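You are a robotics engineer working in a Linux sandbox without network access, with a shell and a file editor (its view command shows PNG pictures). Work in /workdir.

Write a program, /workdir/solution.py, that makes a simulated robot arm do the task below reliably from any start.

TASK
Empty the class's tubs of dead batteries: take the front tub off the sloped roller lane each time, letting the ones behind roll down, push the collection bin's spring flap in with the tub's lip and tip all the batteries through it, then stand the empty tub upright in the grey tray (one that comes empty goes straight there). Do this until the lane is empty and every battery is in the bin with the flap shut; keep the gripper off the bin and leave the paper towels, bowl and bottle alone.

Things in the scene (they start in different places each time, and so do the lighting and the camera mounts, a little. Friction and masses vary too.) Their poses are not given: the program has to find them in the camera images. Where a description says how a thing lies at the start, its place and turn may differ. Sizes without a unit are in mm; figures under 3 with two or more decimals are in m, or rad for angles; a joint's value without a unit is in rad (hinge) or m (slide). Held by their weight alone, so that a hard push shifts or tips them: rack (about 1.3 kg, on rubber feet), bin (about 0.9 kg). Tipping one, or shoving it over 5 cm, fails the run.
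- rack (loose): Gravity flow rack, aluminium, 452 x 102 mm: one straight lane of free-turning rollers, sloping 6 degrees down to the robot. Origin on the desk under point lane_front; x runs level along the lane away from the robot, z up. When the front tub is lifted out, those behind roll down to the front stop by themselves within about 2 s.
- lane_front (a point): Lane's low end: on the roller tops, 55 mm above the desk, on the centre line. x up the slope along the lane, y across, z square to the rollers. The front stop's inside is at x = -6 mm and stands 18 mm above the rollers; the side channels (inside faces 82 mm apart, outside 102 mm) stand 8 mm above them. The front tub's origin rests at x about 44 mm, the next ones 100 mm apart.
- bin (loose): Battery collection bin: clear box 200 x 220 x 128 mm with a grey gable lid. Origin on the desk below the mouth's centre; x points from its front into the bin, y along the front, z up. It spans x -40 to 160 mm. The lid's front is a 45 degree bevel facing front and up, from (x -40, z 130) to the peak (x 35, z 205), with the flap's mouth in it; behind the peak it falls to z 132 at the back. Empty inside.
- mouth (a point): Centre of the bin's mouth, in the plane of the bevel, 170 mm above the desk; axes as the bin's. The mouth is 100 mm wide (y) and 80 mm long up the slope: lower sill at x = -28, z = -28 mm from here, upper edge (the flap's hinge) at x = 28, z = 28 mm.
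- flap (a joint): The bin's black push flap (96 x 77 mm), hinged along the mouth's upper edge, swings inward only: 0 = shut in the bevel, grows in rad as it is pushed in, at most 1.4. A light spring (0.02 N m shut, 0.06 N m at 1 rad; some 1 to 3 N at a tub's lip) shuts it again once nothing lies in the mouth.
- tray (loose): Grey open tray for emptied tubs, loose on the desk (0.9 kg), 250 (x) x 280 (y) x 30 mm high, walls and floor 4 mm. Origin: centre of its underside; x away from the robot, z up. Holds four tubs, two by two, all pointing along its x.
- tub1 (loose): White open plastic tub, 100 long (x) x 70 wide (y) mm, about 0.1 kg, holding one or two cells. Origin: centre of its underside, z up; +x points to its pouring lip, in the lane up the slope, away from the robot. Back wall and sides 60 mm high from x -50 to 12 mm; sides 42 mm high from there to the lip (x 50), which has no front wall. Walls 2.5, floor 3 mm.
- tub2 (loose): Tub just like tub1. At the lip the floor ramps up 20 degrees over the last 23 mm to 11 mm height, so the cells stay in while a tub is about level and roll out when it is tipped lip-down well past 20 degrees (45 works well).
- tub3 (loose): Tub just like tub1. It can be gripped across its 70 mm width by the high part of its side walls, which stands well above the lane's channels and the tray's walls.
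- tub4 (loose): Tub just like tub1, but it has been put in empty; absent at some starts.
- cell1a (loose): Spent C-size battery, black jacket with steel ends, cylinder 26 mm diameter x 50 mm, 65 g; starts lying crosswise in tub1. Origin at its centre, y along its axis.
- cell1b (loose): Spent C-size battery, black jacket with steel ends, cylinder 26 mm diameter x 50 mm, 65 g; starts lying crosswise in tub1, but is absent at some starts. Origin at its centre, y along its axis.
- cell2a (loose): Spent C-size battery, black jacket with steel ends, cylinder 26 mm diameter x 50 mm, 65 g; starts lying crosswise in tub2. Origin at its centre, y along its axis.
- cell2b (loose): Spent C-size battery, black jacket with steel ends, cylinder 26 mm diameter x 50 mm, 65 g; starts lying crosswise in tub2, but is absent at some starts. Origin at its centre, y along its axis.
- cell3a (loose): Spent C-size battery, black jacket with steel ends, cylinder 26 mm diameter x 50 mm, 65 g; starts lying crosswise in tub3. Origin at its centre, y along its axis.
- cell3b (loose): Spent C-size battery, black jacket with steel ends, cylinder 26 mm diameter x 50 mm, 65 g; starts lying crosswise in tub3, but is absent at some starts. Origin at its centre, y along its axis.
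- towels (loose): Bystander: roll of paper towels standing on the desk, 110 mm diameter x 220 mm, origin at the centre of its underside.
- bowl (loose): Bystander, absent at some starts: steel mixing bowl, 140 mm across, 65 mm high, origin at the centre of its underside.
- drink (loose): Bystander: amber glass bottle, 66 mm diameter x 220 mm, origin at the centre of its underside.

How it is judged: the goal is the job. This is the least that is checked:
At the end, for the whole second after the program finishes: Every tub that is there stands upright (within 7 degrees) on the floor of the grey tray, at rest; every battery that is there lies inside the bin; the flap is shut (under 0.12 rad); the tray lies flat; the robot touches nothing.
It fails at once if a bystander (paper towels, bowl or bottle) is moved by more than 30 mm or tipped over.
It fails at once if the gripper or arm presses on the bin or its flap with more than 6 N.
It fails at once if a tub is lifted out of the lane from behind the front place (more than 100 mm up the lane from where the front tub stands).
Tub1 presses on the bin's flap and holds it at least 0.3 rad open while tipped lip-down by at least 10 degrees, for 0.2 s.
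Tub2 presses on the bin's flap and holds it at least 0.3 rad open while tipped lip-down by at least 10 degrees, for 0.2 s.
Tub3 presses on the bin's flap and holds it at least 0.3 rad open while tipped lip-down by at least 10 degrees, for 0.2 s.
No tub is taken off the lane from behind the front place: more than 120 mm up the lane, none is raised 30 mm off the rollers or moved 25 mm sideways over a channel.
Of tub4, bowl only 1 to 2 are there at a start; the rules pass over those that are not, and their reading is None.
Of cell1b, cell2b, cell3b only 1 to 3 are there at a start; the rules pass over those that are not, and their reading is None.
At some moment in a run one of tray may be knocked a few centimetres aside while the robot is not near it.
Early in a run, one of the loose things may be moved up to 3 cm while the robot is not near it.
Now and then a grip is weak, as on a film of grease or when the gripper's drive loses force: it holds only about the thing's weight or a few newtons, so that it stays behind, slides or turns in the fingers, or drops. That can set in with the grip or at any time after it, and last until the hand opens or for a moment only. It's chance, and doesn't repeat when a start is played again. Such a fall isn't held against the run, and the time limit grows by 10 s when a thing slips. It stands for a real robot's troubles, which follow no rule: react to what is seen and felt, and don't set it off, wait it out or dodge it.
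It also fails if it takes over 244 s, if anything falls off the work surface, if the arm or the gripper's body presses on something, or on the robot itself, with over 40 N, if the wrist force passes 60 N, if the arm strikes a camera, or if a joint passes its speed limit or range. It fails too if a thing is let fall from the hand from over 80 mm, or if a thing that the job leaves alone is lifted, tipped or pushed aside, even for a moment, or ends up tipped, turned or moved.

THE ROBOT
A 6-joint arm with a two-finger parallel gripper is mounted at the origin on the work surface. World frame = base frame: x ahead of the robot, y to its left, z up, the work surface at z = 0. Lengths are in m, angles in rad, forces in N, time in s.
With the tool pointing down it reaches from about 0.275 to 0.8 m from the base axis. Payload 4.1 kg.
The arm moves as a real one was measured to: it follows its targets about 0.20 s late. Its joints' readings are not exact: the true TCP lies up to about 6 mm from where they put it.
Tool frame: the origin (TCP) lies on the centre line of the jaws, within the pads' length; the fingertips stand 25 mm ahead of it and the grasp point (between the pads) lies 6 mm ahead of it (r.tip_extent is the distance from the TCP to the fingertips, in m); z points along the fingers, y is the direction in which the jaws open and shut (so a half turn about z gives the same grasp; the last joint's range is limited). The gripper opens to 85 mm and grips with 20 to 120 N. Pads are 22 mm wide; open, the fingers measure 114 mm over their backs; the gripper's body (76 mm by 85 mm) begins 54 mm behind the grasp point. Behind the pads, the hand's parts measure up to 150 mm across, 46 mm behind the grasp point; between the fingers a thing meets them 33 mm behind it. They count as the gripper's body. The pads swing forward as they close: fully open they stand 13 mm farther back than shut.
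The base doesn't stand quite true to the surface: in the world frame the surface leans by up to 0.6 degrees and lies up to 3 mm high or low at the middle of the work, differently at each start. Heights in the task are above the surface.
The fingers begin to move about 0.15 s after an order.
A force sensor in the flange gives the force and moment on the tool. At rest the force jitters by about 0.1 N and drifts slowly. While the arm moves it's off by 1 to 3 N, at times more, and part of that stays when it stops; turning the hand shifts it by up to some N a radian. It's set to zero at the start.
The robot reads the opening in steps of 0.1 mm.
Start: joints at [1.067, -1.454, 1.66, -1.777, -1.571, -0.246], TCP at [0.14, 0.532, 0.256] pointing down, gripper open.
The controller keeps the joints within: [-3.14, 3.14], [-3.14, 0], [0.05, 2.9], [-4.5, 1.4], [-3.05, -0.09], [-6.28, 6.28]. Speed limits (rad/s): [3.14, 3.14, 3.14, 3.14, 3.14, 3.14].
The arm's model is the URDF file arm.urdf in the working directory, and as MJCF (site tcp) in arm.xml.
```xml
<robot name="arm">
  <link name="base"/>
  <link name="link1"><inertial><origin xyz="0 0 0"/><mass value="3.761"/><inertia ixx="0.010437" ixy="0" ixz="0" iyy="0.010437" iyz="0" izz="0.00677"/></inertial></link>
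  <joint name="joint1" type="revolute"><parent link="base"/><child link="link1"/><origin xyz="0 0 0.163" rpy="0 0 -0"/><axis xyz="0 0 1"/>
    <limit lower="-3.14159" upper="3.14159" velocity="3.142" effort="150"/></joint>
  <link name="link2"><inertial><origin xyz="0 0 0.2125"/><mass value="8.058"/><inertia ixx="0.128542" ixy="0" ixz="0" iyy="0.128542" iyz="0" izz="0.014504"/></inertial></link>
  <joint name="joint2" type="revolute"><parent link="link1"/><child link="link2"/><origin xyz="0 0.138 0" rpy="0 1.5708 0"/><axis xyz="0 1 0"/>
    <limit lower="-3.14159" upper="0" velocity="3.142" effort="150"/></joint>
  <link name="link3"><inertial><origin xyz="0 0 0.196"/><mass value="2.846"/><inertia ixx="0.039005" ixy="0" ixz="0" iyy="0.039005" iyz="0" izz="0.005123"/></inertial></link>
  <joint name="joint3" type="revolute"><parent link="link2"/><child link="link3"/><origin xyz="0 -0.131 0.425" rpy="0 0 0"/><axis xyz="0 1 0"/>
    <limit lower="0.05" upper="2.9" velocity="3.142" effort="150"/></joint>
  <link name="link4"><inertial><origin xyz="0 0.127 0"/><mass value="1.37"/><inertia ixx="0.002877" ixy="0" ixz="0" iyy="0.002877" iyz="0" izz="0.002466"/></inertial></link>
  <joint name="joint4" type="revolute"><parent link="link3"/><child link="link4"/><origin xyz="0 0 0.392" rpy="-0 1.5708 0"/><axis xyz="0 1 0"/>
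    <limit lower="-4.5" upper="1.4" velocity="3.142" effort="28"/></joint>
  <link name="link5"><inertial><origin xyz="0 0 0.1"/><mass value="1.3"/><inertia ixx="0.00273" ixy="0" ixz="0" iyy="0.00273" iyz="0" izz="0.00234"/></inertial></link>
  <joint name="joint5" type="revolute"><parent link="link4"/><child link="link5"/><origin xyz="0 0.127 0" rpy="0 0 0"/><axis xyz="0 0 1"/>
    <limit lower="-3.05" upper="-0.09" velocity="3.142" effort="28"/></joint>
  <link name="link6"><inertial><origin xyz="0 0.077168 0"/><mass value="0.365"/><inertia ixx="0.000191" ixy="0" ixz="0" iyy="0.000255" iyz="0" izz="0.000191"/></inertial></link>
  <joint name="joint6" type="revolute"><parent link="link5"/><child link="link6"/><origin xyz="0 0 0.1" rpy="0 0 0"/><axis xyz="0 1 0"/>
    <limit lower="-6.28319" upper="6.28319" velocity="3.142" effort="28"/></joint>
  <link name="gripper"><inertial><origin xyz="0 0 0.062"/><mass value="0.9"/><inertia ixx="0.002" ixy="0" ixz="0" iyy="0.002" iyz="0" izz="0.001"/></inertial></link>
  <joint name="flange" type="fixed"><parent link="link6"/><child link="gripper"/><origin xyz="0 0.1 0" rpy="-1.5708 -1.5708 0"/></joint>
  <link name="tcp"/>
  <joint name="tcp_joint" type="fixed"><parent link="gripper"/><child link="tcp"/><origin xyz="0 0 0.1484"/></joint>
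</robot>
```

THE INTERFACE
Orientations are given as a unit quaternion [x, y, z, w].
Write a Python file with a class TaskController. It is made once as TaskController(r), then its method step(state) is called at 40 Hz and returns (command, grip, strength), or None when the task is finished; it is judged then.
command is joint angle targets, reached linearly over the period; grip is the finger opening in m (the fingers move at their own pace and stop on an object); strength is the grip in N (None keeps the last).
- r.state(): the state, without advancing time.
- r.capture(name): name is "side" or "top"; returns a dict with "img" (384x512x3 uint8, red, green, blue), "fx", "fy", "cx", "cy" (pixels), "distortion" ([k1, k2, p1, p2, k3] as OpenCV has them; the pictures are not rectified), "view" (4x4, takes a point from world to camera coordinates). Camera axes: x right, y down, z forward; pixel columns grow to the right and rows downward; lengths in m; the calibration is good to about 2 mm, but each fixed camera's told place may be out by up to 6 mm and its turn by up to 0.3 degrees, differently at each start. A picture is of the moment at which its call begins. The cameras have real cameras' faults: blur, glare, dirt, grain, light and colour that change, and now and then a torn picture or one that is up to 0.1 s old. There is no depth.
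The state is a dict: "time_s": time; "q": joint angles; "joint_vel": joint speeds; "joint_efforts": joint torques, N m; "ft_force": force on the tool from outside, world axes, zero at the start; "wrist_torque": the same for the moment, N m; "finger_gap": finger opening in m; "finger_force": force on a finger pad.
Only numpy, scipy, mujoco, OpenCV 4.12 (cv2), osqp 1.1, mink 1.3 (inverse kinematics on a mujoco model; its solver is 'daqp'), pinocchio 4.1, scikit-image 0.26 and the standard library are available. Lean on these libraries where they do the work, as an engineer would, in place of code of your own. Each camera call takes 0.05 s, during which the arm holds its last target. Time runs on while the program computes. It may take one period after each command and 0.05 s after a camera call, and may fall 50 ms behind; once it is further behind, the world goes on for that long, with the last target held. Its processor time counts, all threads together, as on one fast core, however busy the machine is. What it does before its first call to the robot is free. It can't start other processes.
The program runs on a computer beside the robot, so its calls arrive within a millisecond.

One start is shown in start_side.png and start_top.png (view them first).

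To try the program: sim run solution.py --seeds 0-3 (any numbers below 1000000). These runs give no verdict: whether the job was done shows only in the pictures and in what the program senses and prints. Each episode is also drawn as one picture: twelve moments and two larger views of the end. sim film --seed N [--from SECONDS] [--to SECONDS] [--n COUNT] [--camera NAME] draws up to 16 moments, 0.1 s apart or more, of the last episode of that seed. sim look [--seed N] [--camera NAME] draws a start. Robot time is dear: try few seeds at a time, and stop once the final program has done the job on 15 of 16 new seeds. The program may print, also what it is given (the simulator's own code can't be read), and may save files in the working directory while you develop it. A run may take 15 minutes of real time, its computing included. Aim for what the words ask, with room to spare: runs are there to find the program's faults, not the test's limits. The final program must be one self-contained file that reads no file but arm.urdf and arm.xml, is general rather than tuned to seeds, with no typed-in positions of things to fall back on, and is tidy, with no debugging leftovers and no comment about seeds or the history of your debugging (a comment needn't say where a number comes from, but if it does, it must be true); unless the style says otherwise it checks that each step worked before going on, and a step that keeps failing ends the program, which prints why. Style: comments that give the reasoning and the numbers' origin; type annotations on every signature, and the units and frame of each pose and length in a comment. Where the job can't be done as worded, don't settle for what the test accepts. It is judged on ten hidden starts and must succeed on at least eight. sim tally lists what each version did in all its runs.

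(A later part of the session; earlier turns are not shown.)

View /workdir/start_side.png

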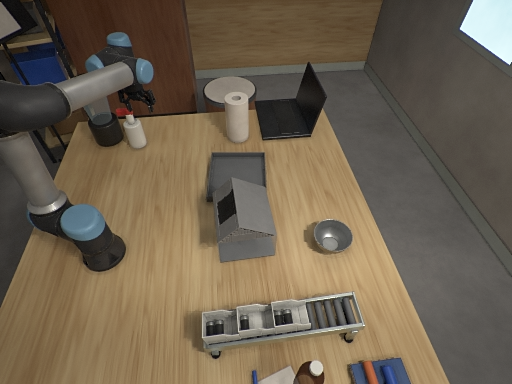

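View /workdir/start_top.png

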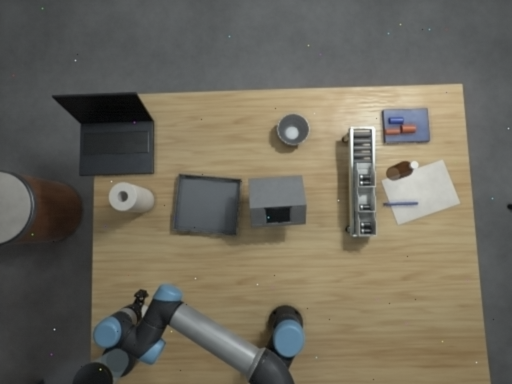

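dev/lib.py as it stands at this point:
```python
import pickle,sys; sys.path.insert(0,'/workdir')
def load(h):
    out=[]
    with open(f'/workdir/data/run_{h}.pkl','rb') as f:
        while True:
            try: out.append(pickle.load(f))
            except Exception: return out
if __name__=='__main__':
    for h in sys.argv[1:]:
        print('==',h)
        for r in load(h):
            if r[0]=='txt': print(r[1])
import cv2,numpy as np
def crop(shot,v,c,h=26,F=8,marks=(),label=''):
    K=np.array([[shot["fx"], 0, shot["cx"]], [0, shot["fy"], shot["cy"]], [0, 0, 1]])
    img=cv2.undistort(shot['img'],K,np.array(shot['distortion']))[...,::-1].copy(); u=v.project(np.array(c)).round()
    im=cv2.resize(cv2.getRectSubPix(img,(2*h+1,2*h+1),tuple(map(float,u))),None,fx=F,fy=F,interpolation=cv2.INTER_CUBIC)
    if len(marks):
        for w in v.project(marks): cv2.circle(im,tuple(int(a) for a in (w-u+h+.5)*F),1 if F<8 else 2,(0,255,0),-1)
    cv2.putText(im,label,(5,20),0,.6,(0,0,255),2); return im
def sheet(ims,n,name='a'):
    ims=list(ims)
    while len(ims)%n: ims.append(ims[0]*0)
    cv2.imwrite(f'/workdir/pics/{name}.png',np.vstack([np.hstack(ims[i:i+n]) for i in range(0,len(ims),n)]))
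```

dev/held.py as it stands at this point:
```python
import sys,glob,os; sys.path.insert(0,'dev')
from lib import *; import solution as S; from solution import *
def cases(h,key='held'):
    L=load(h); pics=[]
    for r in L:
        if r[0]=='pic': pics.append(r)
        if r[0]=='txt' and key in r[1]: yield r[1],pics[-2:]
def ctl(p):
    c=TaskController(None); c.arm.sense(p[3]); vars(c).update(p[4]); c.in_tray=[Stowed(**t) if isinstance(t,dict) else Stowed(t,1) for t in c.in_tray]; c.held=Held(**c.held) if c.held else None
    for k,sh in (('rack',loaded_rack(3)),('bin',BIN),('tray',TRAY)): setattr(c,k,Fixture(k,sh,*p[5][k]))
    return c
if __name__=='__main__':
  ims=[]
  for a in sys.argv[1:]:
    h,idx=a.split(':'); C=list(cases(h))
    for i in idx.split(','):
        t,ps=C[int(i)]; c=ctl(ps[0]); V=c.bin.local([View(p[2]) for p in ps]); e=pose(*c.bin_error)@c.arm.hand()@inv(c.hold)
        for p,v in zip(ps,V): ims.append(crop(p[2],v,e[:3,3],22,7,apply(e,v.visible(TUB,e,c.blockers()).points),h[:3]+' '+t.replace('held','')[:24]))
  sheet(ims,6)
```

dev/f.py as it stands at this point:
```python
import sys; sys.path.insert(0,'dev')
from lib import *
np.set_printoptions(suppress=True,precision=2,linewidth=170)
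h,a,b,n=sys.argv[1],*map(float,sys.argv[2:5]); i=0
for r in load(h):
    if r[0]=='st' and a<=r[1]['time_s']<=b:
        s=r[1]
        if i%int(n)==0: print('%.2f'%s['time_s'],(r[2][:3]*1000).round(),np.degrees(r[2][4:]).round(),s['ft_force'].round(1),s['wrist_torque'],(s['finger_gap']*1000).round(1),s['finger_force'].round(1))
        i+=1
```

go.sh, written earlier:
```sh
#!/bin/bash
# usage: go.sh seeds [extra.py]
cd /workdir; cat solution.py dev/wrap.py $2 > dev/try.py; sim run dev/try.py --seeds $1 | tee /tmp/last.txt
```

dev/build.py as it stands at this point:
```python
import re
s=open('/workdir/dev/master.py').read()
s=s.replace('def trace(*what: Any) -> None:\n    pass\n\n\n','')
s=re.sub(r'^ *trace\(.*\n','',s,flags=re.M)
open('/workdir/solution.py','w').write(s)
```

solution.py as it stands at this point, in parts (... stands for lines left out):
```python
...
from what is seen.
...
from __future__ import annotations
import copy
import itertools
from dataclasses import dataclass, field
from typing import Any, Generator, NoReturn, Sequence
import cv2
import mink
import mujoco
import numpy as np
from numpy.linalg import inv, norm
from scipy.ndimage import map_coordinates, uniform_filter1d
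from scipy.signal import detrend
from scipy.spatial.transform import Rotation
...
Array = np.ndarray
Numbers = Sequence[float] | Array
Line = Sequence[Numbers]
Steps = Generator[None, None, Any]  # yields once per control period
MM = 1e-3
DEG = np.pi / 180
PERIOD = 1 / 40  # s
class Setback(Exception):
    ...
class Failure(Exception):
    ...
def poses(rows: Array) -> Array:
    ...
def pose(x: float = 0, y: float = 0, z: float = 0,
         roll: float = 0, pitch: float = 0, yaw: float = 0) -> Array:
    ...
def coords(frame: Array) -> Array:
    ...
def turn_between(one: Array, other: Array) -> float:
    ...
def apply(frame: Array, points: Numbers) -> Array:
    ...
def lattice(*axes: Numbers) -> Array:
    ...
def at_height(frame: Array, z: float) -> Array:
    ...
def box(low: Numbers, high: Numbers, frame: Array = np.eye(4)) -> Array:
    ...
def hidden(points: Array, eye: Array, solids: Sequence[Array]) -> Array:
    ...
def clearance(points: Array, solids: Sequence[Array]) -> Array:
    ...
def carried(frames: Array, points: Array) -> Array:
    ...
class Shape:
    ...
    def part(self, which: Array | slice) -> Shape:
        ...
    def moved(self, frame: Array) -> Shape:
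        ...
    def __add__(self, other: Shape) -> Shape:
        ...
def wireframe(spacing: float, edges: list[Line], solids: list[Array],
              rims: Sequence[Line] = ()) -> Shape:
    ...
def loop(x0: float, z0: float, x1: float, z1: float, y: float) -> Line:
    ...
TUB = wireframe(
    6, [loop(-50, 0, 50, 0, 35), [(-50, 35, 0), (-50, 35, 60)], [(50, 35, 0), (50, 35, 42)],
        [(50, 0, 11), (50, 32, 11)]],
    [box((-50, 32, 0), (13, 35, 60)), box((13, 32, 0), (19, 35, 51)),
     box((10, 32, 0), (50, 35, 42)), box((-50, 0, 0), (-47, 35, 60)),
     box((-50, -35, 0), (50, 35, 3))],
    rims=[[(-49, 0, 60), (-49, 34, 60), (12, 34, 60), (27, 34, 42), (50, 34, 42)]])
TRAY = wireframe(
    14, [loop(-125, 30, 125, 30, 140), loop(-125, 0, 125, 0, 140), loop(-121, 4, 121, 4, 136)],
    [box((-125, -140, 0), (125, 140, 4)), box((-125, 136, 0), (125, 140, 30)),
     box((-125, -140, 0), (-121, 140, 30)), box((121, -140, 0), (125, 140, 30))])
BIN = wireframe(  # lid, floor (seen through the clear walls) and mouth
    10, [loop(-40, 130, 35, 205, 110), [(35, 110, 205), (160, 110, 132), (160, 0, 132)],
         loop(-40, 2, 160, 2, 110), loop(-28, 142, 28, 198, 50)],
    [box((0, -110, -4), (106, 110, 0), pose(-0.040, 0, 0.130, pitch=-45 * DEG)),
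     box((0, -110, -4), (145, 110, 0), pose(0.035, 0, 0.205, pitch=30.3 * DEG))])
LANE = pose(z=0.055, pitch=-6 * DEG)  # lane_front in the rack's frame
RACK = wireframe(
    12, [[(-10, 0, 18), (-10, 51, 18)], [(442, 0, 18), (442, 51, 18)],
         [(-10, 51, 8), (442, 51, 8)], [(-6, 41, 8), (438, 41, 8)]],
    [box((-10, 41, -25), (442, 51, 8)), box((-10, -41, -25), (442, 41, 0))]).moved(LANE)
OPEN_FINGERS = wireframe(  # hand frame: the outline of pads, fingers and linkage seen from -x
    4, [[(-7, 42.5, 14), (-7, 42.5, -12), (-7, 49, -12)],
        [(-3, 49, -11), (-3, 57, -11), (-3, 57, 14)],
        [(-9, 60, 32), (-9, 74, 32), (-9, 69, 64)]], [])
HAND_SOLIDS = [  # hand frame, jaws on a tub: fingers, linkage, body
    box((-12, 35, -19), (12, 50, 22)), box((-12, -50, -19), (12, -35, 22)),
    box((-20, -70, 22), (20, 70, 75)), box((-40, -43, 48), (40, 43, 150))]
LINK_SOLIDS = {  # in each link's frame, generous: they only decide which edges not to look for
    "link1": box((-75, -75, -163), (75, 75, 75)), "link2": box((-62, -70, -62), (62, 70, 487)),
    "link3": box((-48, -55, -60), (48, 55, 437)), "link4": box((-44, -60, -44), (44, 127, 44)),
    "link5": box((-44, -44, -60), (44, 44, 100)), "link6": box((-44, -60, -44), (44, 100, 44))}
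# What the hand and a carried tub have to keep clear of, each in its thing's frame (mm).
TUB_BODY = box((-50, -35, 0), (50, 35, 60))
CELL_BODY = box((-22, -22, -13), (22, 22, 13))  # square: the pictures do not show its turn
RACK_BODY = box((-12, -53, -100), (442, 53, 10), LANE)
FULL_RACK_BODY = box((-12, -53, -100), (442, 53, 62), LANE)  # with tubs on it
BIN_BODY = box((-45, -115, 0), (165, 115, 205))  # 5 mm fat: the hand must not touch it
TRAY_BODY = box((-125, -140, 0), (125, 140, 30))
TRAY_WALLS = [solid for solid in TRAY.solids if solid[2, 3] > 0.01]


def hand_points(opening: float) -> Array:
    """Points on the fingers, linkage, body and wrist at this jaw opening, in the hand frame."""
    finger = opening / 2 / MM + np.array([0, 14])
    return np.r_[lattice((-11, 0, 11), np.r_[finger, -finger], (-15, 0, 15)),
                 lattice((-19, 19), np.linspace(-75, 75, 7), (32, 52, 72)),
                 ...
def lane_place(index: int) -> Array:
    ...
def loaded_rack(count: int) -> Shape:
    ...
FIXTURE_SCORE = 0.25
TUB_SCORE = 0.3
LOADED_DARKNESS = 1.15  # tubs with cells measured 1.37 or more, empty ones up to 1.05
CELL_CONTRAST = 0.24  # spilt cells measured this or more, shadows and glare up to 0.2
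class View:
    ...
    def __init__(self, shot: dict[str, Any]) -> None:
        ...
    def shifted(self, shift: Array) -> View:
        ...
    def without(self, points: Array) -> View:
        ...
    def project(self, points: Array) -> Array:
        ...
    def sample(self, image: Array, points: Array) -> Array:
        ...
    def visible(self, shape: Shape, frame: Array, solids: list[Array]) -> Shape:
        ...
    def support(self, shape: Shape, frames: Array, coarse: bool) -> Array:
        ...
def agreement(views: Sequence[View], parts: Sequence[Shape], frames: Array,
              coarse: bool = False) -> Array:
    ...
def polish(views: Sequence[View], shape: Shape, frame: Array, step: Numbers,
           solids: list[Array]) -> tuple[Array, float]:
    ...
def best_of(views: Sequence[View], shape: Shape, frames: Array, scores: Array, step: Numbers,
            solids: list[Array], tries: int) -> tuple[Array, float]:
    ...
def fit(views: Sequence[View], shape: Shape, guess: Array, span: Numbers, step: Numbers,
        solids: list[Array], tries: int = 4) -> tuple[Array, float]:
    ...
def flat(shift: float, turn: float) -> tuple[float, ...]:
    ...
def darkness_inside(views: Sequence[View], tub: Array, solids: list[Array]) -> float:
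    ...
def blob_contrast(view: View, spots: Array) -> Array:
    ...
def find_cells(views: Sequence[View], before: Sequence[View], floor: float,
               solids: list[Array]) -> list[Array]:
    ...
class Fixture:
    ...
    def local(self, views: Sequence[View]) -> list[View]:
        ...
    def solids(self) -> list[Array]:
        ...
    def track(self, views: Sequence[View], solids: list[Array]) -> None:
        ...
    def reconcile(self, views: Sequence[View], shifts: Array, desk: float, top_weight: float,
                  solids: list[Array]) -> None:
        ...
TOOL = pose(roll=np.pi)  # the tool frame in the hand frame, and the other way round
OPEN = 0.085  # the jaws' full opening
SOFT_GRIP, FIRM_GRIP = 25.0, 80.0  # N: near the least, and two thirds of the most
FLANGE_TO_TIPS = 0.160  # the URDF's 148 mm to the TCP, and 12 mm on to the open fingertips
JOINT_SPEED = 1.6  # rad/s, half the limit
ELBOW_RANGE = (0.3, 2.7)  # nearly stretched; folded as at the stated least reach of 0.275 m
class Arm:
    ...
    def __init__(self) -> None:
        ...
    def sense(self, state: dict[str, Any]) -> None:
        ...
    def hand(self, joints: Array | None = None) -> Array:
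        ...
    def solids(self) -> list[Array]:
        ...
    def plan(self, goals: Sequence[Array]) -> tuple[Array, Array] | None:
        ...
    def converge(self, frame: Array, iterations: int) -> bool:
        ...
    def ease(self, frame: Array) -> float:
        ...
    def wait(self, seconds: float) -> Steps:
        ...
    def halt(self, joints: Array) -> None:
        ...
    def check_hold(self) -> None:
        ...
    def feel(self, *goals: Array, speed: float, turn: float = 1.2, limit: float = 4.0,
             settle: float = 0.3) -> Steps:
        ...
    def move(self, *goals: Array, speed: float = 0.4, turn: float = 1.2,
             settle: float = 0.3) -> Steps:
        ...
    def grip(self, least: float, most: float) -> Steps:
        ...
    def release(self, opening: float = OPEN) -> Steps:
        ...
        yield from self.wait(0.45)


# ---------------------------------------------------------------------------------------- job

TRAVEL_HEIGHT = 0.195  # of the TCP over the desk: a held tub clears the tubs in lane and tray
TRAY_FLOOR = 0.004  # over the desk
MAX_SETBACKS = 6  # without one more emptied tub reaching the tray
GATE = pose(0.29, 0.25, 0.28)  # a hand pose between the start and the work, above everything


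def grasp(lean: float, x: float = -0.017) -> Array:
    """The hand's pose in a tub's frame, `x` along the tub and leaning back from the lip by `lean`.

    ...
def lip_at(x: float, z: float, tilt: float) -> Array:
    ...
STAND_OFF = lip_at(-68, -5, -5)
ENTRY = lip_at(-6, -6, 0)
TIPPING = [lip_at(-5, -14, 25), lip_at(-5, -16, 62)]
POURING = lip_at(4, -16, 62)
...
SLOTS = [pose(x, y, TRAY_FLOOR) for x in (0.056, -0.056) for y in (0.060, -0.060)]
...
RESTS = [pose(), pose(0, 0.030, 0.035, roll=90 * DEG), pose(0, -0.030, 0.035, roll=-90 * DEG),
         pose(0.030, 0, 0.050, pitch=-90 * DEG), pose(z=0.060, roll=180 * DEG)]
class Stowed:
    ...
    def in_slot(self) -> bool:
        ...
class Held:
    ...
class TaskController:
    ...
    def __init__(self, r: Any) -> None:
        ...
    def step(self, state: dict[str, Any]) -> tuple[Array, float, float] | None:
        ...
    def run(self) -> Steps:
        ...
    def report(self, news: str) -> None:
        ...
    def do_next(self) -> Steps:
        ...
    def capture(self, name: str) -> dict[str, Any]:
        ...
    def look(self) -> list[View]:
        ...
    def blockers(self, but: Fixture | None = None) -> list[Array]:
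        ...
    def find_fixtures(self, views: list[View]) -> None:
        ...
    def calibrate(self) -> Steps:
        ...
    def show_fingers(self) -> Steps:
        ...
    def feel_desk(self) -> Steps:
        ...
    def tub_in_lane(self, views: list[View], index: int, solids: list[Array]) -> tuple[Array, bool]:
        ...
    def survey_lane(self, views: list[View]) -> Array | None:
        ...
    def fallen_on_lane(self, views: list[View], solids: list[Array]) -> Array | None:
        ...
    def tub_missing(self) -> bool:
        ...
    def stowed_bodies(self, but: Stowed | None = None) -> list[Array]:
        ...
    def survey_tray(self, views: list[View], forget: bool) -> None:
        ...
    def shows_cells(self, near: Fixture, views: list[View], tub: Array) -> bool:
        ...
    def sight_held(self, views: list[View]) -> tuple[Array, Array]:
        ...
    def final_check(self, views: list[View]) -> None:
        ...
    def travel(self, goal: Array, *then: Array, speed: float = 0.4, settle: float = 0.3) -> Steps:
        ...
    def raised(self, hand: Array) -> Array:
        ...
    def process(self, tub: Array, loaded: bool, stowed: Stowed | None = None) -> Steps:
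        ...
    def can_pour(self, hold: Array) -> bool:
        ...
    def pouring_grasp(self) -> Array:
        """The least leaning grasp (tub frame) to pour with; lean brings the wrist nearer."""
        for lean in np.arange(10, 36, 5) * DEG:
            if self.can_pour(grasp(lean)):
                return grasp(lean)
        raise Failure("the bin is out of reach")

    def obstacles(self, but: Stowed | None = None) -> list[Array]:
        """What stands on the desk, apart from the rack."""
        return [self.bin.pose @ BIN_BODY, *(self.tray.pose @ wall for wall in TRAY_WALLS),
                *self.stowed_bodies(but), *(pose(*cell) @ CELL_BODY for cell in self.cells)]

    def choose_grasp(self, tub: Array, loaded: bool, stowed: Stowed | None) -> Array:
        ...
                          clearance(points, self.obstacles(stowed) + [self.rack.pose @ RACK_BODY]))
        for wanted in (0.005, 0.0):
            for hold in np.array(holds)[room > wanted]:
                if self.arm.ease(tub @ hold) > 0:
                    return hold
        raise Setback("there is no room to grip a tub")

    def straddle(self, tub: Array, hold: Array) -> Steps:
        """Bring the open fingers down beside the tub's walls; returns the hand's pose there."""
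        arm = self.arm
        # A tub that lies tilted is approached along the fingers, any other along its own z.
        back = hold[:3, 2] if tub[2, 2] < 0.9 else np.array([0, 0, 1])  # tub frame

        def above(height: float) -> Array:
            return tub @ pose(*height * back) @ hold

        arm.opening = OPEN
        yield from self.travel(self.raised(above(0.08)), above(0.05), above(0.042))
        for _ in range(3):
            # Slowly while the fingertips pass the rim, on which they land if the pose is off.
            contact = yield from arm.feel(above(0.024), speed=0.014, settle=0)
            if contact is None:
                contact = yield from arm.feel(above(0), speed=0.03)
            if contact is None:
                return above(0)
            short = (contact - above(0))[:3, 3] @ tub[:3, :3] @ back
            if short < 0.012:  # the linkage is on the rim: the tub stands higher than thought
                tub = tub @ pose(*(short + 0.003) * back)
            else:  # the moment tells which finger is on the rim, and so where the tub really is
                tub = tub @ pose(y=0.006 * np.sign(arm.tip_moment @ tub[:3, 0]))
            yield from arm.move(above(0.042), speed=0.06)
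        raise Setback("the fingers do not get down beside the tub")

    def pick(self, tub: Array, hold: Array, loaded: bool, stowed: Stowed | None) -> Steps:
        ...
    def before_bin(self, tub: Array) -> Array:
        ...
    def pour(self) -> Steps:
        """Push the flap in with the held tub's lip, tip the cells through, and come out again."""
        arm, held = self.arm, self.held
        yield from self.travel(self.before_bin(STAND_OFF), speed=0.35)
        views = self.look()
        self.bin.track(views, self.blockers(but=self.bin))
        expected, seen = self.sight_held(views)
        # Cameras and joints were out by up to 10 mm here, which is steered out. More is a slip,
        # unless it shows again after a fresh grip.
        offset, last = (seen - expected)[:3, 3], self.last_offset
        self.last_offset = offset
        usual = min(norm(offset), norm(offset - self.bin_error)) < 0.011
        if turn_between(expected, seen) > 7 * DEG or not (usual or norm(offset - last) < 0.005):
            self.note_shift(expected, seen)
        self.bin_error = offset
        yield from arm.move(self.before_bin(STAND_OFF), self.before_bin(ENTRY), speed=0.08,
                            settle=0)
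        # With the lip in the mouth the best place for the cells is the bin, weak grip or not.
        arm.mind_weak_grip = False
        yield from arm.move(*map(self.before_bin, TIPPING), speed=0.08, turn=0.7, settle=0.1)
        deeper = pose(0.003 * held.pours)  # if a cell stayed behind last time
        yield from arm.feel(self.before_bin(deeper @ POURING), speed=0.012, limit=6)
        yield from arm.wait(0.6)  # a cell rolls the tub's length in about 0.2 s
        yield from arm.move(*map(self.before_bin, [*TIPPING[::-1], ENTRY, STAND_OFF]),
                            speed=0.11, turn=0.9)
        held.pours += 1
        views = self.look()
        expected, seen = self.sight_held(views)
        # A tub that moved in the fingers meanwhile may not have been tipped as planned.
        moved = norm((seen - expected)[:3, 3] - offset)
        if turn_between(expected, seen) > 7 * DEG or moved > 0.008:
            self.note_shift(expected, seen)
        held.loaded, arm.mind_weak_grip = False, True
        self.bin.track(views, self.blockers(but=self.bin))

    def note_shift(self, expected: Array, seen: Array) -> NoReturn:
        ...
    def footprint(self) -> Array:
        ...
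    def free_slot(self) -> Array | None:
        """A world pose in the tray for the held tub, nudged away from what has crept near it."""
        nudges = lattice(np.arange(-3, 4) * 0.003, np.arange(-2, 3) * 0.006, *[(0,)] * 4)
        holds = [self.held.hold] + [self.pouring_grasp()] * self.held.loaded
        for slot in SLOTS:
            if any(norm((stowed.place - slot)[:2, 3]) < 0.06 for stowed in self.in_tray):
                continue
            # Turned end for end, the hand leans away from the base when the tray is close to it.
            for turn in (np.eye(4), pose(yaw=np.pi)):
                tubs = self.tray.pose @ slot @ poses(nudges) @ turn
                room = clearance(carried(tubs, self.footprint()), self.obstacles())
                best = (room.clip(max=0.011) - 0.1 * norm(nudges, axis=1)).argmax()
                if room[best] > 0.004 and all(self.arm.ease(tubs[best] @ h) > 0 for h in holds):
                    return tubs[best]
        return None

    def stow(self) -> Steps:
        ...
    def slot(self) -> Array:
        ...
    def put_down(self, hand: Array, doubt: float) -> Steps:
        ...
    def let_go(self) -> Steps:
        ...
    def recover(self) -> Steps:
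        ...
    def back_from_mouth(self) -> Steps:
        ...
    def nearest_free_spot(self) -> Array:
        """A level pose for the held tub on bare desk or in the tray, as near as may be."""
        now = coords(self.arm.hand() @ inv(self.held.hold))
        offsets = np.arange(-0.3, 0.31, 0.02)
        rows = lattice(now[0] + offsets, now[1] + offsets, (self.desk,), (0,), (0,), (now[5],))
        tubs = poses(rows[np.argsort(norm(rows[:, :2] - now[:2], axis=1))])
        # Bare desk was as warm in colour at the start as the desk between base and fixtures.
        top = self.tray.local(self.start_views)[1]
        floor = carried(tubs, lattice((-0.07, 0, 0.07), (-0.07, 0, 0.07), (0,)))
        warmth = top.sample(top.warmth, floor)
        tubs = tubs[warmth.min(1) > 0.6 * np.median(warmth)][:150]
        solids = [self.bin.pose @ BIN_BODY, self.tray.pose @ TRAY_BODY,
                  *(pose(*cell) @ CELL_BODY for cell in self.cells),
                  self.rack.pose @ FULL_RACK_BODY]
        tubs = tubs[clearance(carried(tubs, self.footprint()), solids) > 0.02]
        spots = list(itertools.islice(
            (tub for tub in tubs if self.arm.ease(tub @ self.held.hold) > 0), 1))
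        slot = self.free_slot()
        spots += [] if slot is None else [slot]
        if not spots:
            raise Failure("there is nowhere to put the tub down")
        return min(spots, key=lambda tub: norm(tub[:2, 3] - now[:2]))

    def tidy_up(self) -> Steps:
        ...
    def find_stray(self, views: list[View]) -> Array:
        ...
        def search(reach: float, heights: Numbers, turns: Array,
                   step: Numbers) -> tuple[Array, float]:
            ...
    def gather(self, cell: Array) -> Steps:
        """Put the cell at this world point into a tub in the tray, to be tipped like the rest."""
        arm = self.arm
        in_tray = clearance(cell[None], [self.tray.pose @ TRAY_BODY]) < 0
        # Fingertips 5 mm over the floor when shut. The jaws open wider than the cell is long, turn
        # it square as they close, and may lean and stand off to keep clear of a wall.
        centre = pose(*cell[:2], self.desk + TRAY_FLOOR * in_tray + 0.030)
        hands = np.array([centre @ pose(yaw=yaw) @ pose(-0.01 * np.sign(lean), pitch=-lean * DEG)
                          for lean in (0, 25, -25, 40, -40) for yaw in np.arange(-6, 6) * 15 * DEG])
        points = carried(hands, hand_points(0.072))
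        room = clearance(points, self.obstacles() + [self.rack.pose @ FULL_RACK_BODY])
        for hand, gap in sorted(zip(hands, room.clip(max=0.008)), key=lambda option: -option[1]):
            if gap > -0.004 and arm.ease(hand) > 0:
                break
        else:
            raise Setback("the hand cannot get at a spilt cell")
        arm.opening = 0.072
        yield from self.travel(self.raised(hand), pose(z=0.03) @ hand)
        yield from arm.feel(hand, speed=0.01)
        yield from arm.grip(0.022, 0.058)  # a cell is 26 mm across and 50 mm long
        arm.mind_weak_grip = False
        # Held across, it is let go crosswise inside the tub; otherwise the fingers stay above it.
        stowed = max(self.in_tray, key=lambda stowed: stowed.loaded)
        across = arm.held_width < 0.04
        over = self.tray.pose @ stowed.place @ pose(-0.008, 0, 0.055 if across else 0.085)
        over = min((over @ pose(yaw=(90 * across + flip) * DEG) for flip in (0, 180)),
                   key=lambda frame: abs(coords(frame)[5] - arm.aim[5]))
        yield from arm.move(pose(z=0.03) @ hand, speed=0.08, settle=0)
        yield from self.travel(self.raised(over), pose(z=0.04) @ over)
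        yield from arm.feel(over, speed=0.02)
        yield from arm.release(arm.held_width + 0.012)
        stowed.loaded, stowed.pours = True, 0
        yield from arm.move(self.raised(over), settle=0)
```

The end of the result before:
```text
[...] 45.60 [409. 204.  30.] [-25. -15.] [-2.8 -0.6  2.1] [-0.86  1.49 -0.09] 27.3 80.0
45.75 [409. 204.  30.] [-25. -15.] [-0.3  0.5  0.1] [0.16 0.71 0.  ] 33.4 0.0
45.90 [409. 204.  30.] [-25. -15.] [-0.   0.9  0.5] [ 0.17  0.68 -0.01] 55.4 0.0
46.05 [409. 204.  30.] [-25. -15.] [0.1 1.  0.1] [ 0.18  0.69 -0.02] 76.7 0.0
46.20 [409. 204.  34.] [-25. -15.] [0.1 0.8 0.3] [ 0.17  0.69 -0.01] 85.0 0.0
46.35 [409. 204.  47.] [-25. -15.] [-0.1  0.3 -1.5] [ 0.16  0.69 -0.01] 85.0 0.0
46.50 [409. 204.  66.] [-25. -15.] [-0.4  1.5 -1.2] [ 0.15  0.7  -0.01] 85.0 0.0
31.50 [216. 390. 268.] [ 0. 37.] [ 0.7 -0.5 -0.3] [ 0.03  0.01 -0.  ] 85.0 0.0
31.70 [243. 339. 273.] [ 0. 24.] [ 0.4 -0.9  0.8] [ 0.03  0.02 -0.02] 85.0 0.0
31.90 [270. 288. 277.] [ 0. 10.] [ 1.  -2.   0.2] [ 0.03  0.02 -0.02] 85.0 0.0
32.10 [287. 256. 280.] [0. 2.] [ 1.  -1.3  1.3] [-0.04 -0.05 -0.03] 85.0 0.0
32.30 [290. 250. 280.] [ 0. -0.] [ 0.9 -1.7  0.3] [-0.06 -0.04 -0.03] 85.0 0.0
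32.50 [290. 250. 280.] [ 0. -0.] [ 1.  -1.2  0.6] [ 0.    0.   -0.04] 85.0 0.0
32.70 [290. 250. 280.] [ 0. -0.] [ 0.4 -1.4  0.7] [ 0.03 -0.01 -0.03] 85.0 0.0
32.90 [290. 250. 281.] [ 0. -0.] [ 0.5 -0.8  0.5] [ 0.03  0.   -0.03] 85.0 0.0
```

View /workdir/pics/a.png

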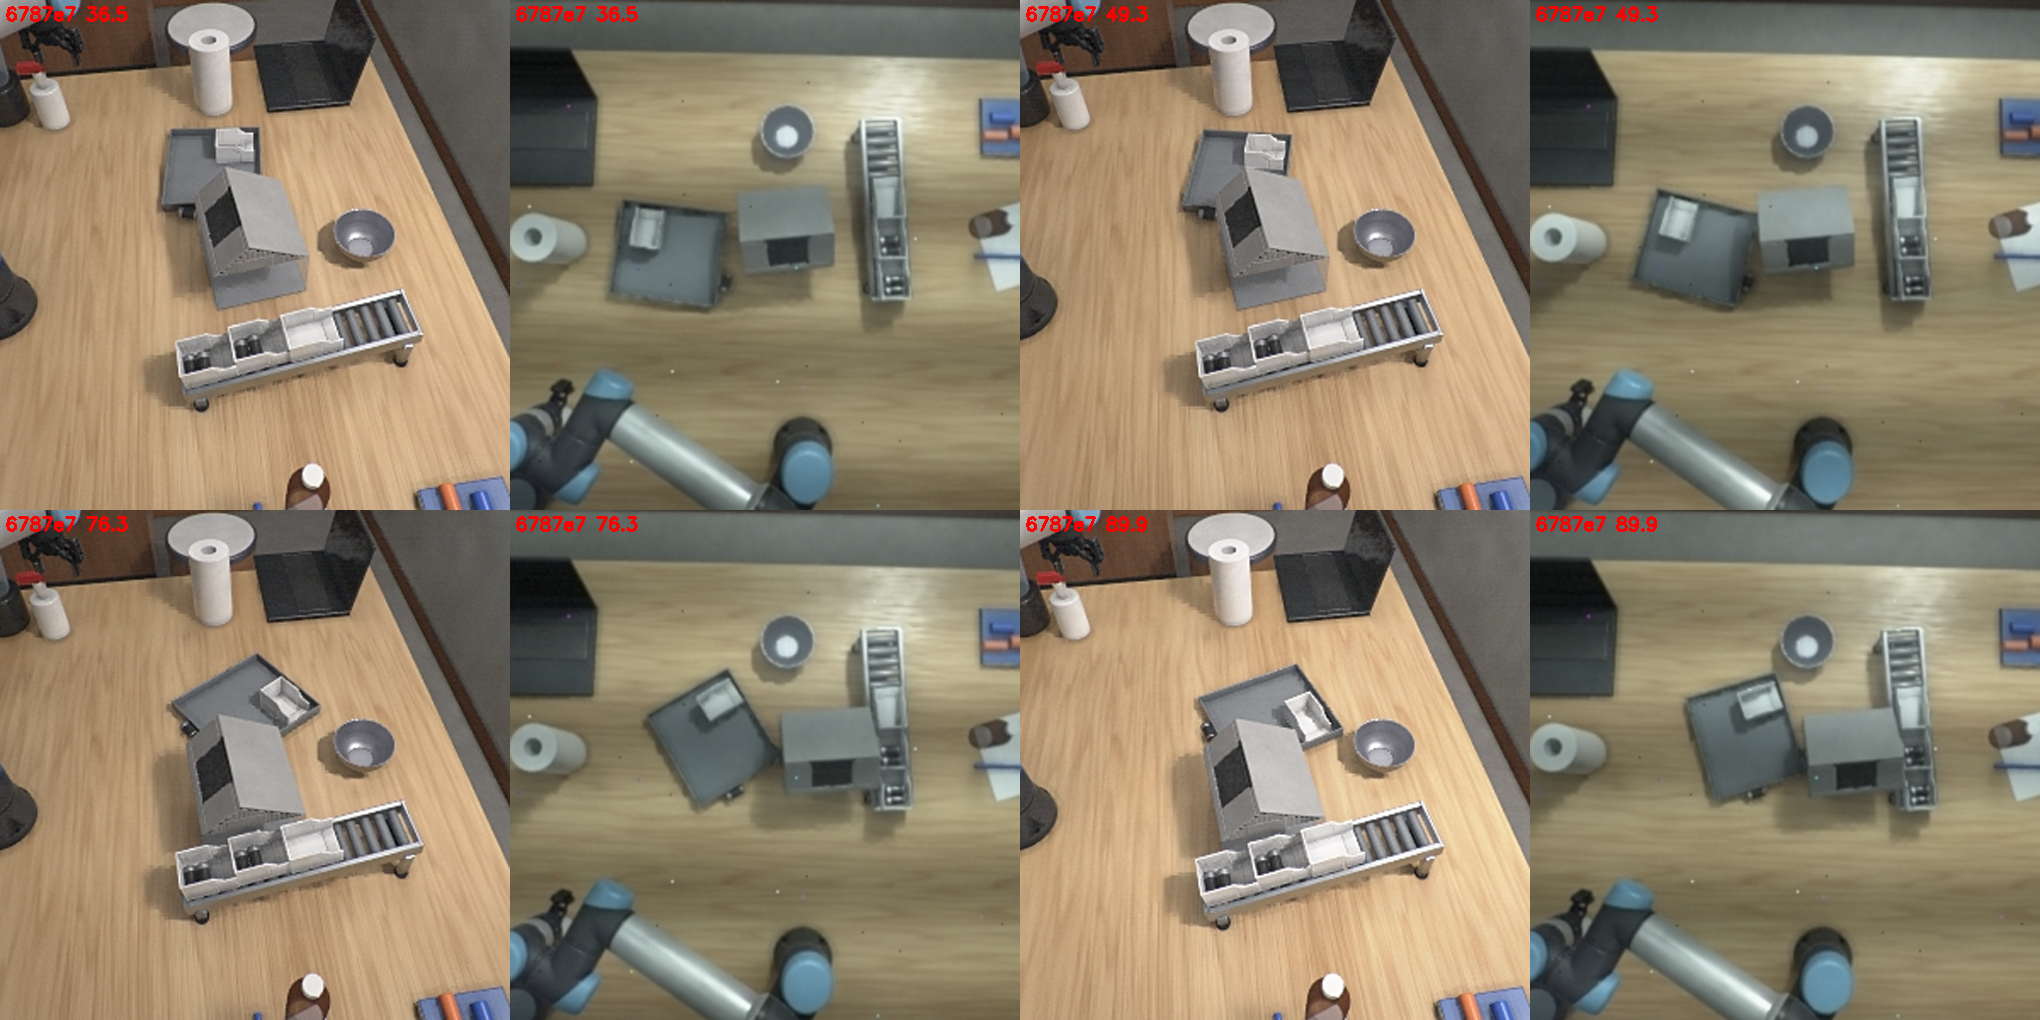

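```bash
cd /workdir && cat > dev/ed2.py <<'E'
p='/workdir/dev/master.py'; s=open(p).read()
def R(a,b):
    global s
    assert s.count(a)==1,(s.count(a),a)
    s=s.replace(a,b)
def between(a,b,new):
    global s
    i=s.index(a); j=s.index(b,i); s=s[:i]+new+s[j:]
R('''TRAY_WALLS = [solid for solid in TRAY.solids if solid[2, 3] > 0.01]
''','''TRAY_WALLS = [  # for work inside the tray; thickened outward, so no finger is planned across one
    box((-165, 136, 0), (165, 180, 30)), box((-165, -180, 0), (165, -136, 30)),
    box((121, -180, 0), (165, 180, 30)), box((-165, -180, 0), (-121, 180, 30))]
''')
between('    def obstacles(self','    def straddle','''    def over_tray(self, point: Array) -> bool:
        """Whether this world point lies within the tray's outline."""
        return bool((abs(apply(inv(self.tray.pose), point)[:2]) < (0.125, 0.140)).all())

    def obstacles(self, where: Array, but: Stowed | None = None) -> list[Array]:
        """What stands on the desk, apart from the rack, for work at this world point."""
        tray = TRAY_WALLS if self.over_tray(where) else [TRAY_BODY]
        return [self.bin.pose @ BIN_BODY, *(self.tray.pose @ solid for solid in tray),
                *self.stowed_bodies(but), *(pose(*cell) @ CELL_BODY for cell in self.cells)]

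    def choose_grasp(self, tub: Array, loaded: bool, stowed: Stowed | None) -> Array:
        """The first grasp (tub frame) in order of preference with reach and room for the hand."""
        holds = [self.pouring_grasp() if loaded else grasp(5 * DEG)] + [
            grasp(lean * DEG, x) for x in (-0.017, -0.036, 0.002)
            for lean in (0, -20, 20, -35, 35, -50)]
        if tub[2, 2] < LEVEL:  # then the hand should come from above, as nearly as it can
            holds.sort(key=lambda hold: -min((tub @ hold)[2, 2], LEVEL))
        points = carried(tub @ np.array(holds), hand_points(OPEN))
        solids = self.obstacles(tub[:3, 3], stowed) + [self.rack.pose @ RACK_BODY]
        room = np.minimum(clearance(points, solids), points[..., 2].min(1) - self.desk - 0.005)
        for wanted in (0.005, 0.0):
            for hold in np.array(holds)[room > wanted]:
                if self.arm.ease(tub @ hold) > 0:
                    return hold
        raise Setback("there is no room to grip a tub")

''')
R('if tub[2, 2] < 0.9 else','if tub[2, 2] < LEVEL else')
R('''MAX_SETBACKS = 6''','''LEVEL = np.cos(25 * DEG)  # a tub whose z axis is less upright than this has fallen on something
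MAX_SETBACKS = 6''')
R('''                room = clearance(carried(tubs, self.footprint()), self.obstacles())
''','''                room = clearance(carried(tubs, self.footprint()), self.obstacles(tubs[0, :3, 3]))
''')
R('''        now = coords(self.arm.hand() @ inv(self.held.hold))
        offsets = np.arange(-0.3, 0.31, 0.02)
        rows = lattice(now[0] + offsets, now[1] + offsets, (self.desk,), (0,), (0,), (now[5],))
''','''        now, yaw = (self.arm.hand() @ inv(self.held.hold))[:3, 3], self.arm.aim[5]
        offsets = np.arange(-0.3, 0.31, 0.02)
        rows = lattice(now[0] + offsets, now[1] + offsets, (self.desk,), (0,), (0,), (yaw,))
''')
between('        in_tray = clearance(cell[None]','        arm.mind_weak_grip = False\n        # Held across','''        # Fingertips 5 mm over the floor when shut. The jaws open wider than the cell is long, turn
        # it square as they close, and may lean and stand off to keep clear of a wall.
        centre = pose(*cell[:2], self.desk + TRAY_FLOOR * self.over_tray(cell) + 0.030)
        hands = np.array([centre @ pose(yaw=yaw) @ pose(-0.01 * np.sign(lean), pitch=-lean * DEG)
                          for lean in (0, 25, -25, 40, -40) for yaw in np.arange(-6, 6) * 15 * DEG])
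        # The whole closing stroke has to be free, or the jaws would take a wall along.
        stroke = np.concatenate([hand_points(opening) for opening in (0.072, 0.036, 0)])
        room = clearance(carried(hands, stroke),
                         self.obstacles(cell) + [self.rack.pose @ FULL_RACK_BODY])
        for hand, gap in sorted(zip(hands, room.clip(max=0.012)), key=lambda option: -option[1]):
            if gap > 0.003 and arm.ease(hand) > 0:
                break
        else:
            raise Setback("the hand cannot get at a spilt cell")
        trace("gather", coords(hand) * 1000, gap * 1000)
        arm.opening = 0.072
        yield from self.travel(self.raised(hand), pose(z=0.03) @ hand)
        if (yield from arm.feel(pose(z=0.004) @ hand, speed=0.01, settle=0)) is not None:
            raise Setback("a finger landed on something beside a spilt cell")
        yield from arm.feel(hand, speed=0.01)
        unloaded = arm.state["ft_force"]
        yield from arm.grip(0.022, 0.058)  # a cell is 26 mm across and 50 mm long
        yield from arm.feel(pose(z=0.006) @ pose(*arm.aim), speed=0.02, limit=28)
        if norm(arm.state["ft_force"] - unloaded) > 4:  # a cell weighs 0.6 N
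            raise Setback("the jaws caught more than a cell")
''')
open(p,'w').write(s)
E
python dev/ed2.py; python dev/build.py; awk 'length>100{print FILENAME": "FNR}' solution.py; time dev/go.sh 14-15 dev/inj.py; export OMP_NUM_THREADS=1; for h in $(grep -oP '^\s+id \K\w+' /tmp/last.txt); do python dev/lib.py $h | grep -E "==|pick|landed|held|stray|cell|gather|floor|darkness"; done
```

```text
seed 14: ran (75.75 s, 3.08 s of it while the program computed)
  peaks (forces smoothed over 0.04 s; joint_speed as a share of its limit): {'wrist_N': 22.26, 'joint_speed': 0.51}
  printed:
    id d52c98
    32 s: staged spill; trying again.
    32 s: 1 of 4 tubs in the tray.
    38 s: the hand cannot get at a spilt cell; trying again.
    43 s: the hand cannot get at a spilt cell; trying again.
    74 s: 2 of 4 tubs in the tray.
    test over
    Done: the lane is empty, the tubs stand empty in the tray, the flap is shut.
seed 15: ran (55.23 s, 1.91 s of it while the program computed)
  peaks (forces smoothed over 0.04 s; joint_speed as a share of its limit): {'wrist_N': 40.17, 'joint_speed': 0.51}
  printed:
    id 3436a4
    drop after 4.5
    18 s: the grip went weak; trying again.
    54 s: 1 of 4 tubs in the tray.
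    test over
    Done: the lane is empty, the tubs stand empty in the tray, the flap is shut.
seed 14 drawn, picture: /workdir/pics/film_51_14.png
seed 15 drawn, picture: /workdir/pics/film_51_15.png
2 run
== d52c98
11.2 pick [441.4 -216.4 58.9 0.9 -104.7 80.8] [-17.0 44.9 -174.5]
30.9 floor -1.10
36.1 cell [421.0 201.0 12.2] 0.40 0.37
41.1 cell [421.0 201.0 12.2] 0.35 0.35
46.1 cell [421.0 201.0 12.2] 0.41 0.36
50.5 darkness 0.00
50.5 pick [441.4 -216.2 58.9 -0.1 -104.7 88.4] [-17.0 44.9 -174.5]
58.6 held [-2.6 -0.3 -2.2] 2.29 0.64 0.63
66.5 held [-3.2 -0.4 -2.3] 0.57 0.63 0.63
73.1 floor -0.28
== 3436a4
12.2 pick [472.8 -229.6 53.8 -0.4 -104.7 -104.6] [-17.0 44.9 -174.5]
22.6 floor 8.61
27.0 stray [330.4 -231.6 -5.9] [99.4 -10.6] 1.00 [60.4 39.3 37.3 25.3 47.8]
29.5 pick [330.4 -231.6 -5.9 -105.8] [-17.0 44.9 -174.5]
38.6 held [-1.9 0.0 -5.2] 2.29 0.65 0.66
46.4 held [-2.5 -0.0 -5.4] 0.57 0.65 0.66
52.6 floor 6.73

real	4m32.277s
user	0m0.078s
sys	0m0.037s
```

```bash
cd /workdir && export OMP_NUM_THREADS=1; python - <<'E'
import sys; sys.path.insert(0,'dev')
from held import *
for h in '3436a4 d52c98 232046 0e6352 10ff6b d2b82e 8a78d3 1d9b7b'.split():
    S_=[r for r in load(h) if r[0]=='st']; f=np.array([norm(r[1]['ft_force']) for r in S_]); t=np.array([r[1]['time_s'] for r in S_])
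    pk=[(round(t[i],1),round(f[i])) for i in range(8,len(f)-8) if f[i]>17 and f[i]==f[i-8:i+9].max()]; print(h,pk)
    try:
      for tx,ps in list(cases(h,'darkness'))[-4:]:
        c=ctl(ps[0]); V=c.tray.local([View(p[2]) for p in ps]); out=[]
        for s in c.in_tray:
            tub=c.tray.pose@s.place; inside = apply(tub, lattice(np.arange(-42, 44, 3), np.arange(-20, 21, 4), (20,)) * MM)
            out.append([round(float(1-hidden(inside,v.eye,c.arm.solids()+TUB.moved(tub).solids).mean()),2) for v in V])
      print('   ',out)
    except Exception as e: print(e)
E
python dev/f.py 3436a4 21.2 22.8 2;  python dev/f.py 3436a4 51.2 52.8 2
```

```text
3436a4 [(np.float64(9.8), 27), (np.float64(22.3), 78), (np.float64(35.0), 33)]
name 'out' is not defined
d52c98 [(np.float64(9.1), 27), (np.float64(16.0), 17)]
    [[0.42, 1.0]]
232046 [(np.float64(9.9), 31), (np.float64(36.3), 25)]
    [[0.42, 1.0]]
0e6352 [(np.float64(10.0), 27), (np.float64(53.8), 30)]
    [[0.71, 1.0]]
10ff6b [(np.float64(9.6), 28), (np.float64(32.6), 30), (np.float64(119.4), 19)]
    [[0.42, 1.0], [0.53, 1.0], [0.43, 1.0], [0.54, 1.0]]
d2b82e [(np.float64(10.3), 26), (np.float64(41.4), 24), (np.float64(41.8), 20), (np.float64(62.8), 30), (np.float64(80.2), 18), (np.float64(109.9), 21), (np.float64(128.6), 28), (np.float64(145.7), 22), (np.float64(174.7), 28), (np.float64(191.6), 26), (np.float64(207.2), 35)]
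    [[0.71, 1.0], [0.8, 1.0], [0.72, 1.0], [0.82, 1.0]]
8a78d3 [(np.float64(8.9), 21), (np.float64(101.3), 23)]
    [[0.32, 1.0], [0.46, 1.0], [0.35, 1.0], [0.48, 1.0]]
1d9b7b [(np.float64(8.5), 28), (np.float64(84.1), 18), (np.float64(124.9), 26)]
    [[0.72, 1.0], [0.64, 1.0], [0.63, 1.0], [0.73, 1.0]]
21.22 [ 316. -228.   60.] [-10.  -6.] [ 1.2 -2.1 -1. ] [ 0.13  0.43 -0.06] 68.8 95.4
21.27 [ 316. -228.   60.] [-10.  -6.] [ 0.9 -2.4 -0.6] [ 0.14  0.42 -0.06] 68.8 95.4
21.32 [ 316. -228.   59.] [-10.  -6.] [ 1.2 -2.6 -0.4] [ 0.16  0.43 -0.07] 68.8 95.4
21.37 [ 316. -228.   58.] [-10.  -6.] [ 0.4 -2.6 -0.5] [ 0.14  0.4  -0.06] 68.8 95.4
21.42 [ 316. -228.   58.] [-10.  -6.] [ 1.1 -2.6 -0.7] [ 0.15  0.42 -0.07] 68.8 95.4
21.47 [ 316. -228.   57.] [-10.  -6.] [ 1.2 -2.1 -0.8] [ 0.13  0.42 -0.06] 68.8 95.4
21.52 [ 316. -228.   56.] [-10.  -6.] [ 0.6 -1.6 -0.9] [ 0.12  0.41 -0.06] 68.8 95.4
21.57 [ 316. -228.   55.] [-10.  -6.] [ 0.9 -1.9 -0.7] [ 0.15  0.42 -0.07] 68.8 95.4
21.62 [ 316. -228.   55.] [-10.  -6.] [ 0.9 -2.  -0.5] [ 0.13  0.41 -0.06] 68.8 95.4
21.67 [ 316. -228.   54.] [-10.  -6.] [ 0.7 -2.2 -0.8] [ 0.12  0.42 -0.04] 68.8 95.4
21.72 [ 316. -228.   53.] [-10.  -6.] [ 0.7 -2.3 -0.8] [ 0.14  0.41 -0.06] 68.8 95.4
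21.77 [ 316. -228.   53.] [-10.  -6.] [ 0.1 -1.9 -1.1] [ 0.13  0.42 -0.04] 68.8 95.4
21.82 [ 316. -228.   52.] [-10.  -6.] [ 0.6 -1.7 -0.8] [ 0.12  0.42 -0.05] 68.8 95.4
21.87 [ 316. -228.   51.] [-10.  -6.] [ 0.2 -1.4 -1.2] [ 0.1   0.41 -0.03] 68.8 95.4
21.92 [ 316. -228.   51.] [-10.  -6.] [ 0.1 -1.6  0.9] [ 0.09  0.27 -0.03] 74.5 0.0
21.97 [ 316. -228.   50.] [-10.  -6.] [ 0.5 -1.9  1.2] [ 0.1   0.27 -0.04] 77.9 0.0
22.02 [ 316. -228.   49.] [-10.  -6.] [ 0.4 -2.4  1.4] [ 0.12  0.26 -0.04] 78.1 0.0
22.07 [ 316. -228.   48.] [-10.  -6.] [ 0.4 -2.   1.7] [ 0.12  0.27 -0.05] 78.1 0.0
22.12 [ 316. -228.   48.] [-10.  -6.] [ 0.3 -2.7  1.6] [ 0.12  0.27 -0.05] 78.1 0.0
22.17 [ 316. -228.   47.] [-10.  -6.] [ 0.5 -2.8  1.7] [ 0.14  0.27 -0.05] 78.1 0.0
22.22 [ 316. -228.   46.] [-10.  -6.] [ 0.1 -2.5  1.4] [ 0.13  0.26 -0.05] 78.1 0.0
22.27 [ 316. -228.   46.] [-10.  -6.] [ 0.6 -2.7  1.6] [ 0.12  0.28 -0.06] 78.1 0.0
22.32 [ 316. -228.   45.] [-10.  -6.] [ 1.  -2.1  1.3] [ 0.12  0.29 -0.05] 72.3 0.0
22.37 [ 316. -228.   49.] [-10.  -6.] [-5.   3.5 33.9] [2.6  0.34 0.3 ] 68.8 83.7
22.42 [ 316. -228.   49.] [-10.  -6.] [-7.3  5.2 43.1] [3.24 0.48 0.39] 68.8 84.9
22.47 [ 316. -228.   49.] [-10.  -6.] [ 2.2 -1.4 18.3] [ 0.69 -0.81 -0.01] 68.6 85.1
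22.52 [ 316. -228.   49.] [-10.  -6.] [ 2.8 -3.6  8. ] [-0.13 -0.37 -0.15] 68.6 88.1
22.57 [ 316. -228.   49.] [-10.  -6.] [ 1.6 -3.2  3.7] [-0.06  0.02 -0.1 ] 68.6 89.0
22.62 [ 316. -228.   49.] [-10.  -6.] [ 0.9 -2.6  1.1] [ 0.02  0.21 -0.08] 68.5 89.7
22.67 [ 316. -228.   49.] [-10.  -6.] [ 0.2 -2.4 -0.6] [ 0.04  0.32 -0.06] 68.5 90.1
22.72 [ 316. -228.   49.] [-10.  -6.] [ 0.3 -2.4 -0.9] [ 0.09  0.34 -0.05] 68.5 90.1
22.77 [ 316. -228.   49.] [-10.  -6.] [-0.2 -1.8  1. ] [ 0.13  0.29 -0.04] 71.0 0.0
51.21 [529. 389.  63.] [-10.   5.] [ 1.  -2.   0.5] [ 0.05  0.35 -0.06] 68.8 104.9
51.26 [529. 389.  61.] [-10.   5.] [ 1.  -1.8  0.6] [ 0.04  0.32 -0.05] 68.8 104.9
51.31 [529. 389.  59.] [-10.   5.] [ 0.8 -1.7  0.1] [ 0.04  0.34 -0.04] 68.8 104.9
51.36 [529. 389.  58.] [-10.   5.] [ 0.8 -1.9  0.1] [ 0.06  0.33 -0.04] 68.8 104.9
51.41 [529. 389.  57.] [-10.   5.] [ 0.6 -1.4  0.3] [ 0.04  0.33 -0.04] 68.8 104.9
51.46 [529. 389.  56.] [-10.   5.] [ 0.5 -1.9  0.7] [ 0.07  0.31 -0.05] 68.8 104.9
51.51 [529. 389.  56.] [-10.   5.] [ 0.8 -1.3  0.1] [ 0.03  0.35 -0.05] 68.8 104.9
51.56 [529. 389.  56.] [-10.   5.] [-0.1 -1.7 -0.3] [ 0.03  0.32 -0.05] 68.8 104.9
51.61 [529. 389.  56.] [-10.   5.] [ 0.2 -1.5  0.4] [ 0.05  0.33 -0.03] 68.8 104.9
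51.66 [529. 389.  56.] [-10.   5.] [ 0.3 -1.6  0.1] [ 0.04  0.32 -0.04] 68.8 104.9
51.71 [529. 389.  56.] [-10.   5.] [-0.2 -1.9  0.3] [ 0.06  0.31 -0.04] 68.8 104.9
51.76 [529. 389.  55.] [-10.   5.] [ 0.3 -1.4  0.4] [ 0.04  0.32 -0.03] 68.8 104.9
51.81 [529. 389.  54.] [-10.   5.] [ 0.5 -1.5  0.3] [ 0.04  0.32 -0.04] 68.8 104.9
51.86 [529. 389.  54.] [-10.   5.] [ 0.8 -1.7  0.5] [ 0.02  0.33 -0.03] 68.8 104.9
51.91 [529. 389.  53.] [-10.   5.] [ 0.6 -1.8  0.7] [ 0.06  0.33 -0.04] 68.8 104.9
51.96 [529. 389.  52.] [-10.   5.] [ 0.7 -1.6  0.6] [ 0.06  0.33 -0.03] 68.8 104.9
52.01 [529. 389.  51.] [-10.   5.] [ 1.1 -1.3  0.5] [ 0.03  0.34 -0.04] 68.8 104.9
52.06 [529. 389.  51.] [-10.   5.] [ 0.9 -1.6  0.5] [ 0.04  0.33 -0.04] 68.8 104.9
52.11 [529. 389.  50.] [-10.   5.] [ 0.8 -1.5  0.4] [ 0.04  0.33 -0.04] 68.8 104.9
52.16 [529. 389.  49.] [-10.   5.] [ 0.6 -1.8  0.4] [ 0.06  0.31 -0.04] 68.8 104.9
52.21 [529. 389.  49.] [-10.   5.] [ 0.5 -1.8 -0. ] [ 0.04  0.32 -0.04] 68.8 104.9
52.26 [529. 389.  48.] [-10.   5.] [ 0.4 -1.4 -0.6] [ 0.02  0.33 -0.03] 68.8 104.9
52.31 [529. 389.  47.] [-10.   5.] [ 0.4 -1.5  0.4] [ 0.01  0.33 -0.02] 68.8 104.9
52.36 [529. 389.  51.] [-10.   5.] [-1.2 -2.4  6.4] [ 0.    0.16 -0.07] 68.8 105.3
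52.41 [529. 389.  51.] [-10.   5.] [-2.2 -2.6 10.7] [-0.06  0.09 -0.1 ] 68.8 105.7
52.46 [529. 389.  51.] [-10.   5.] [ 1.1 -1.4  6.2] [ 0.17 -0.5  -0.03] 68.8 106.0
52.51 [529. 389.  51.] [-10.   5.] [ 0.9 -1.1  3.2] [ 0.18 -0.22 -0.02] 68.8 105.7
52.56 [529. 389.  51.] [-10.   5.] [ 0.8 -1.1  1.8] [ 0.11  0.07 -0.03] 68.8 105.5
52.61 [529. 389.  51.] [-10.   5.] [ 0.3 -1.5  0.7] [ 0.08  0.23 -0.03] 68.8 105.4
52.66 [529. 389.  51.] [-10.   5.] [ 0.3 -1.8  0.2] [ 0.04  0.33 -0.04] 68.8 105.4
52.71 [529. 389.  51.] [-10.   5.] [ 0.6 -1.7  0.2] [ 0.04  0.34 -0.03] 68.8 105.4
52.76 [529. 389.  51.] [-10.   5.] [ 0.7 -1.6  0. ] [ 0.03  0.33 -0.04] 68.8 105.4
```

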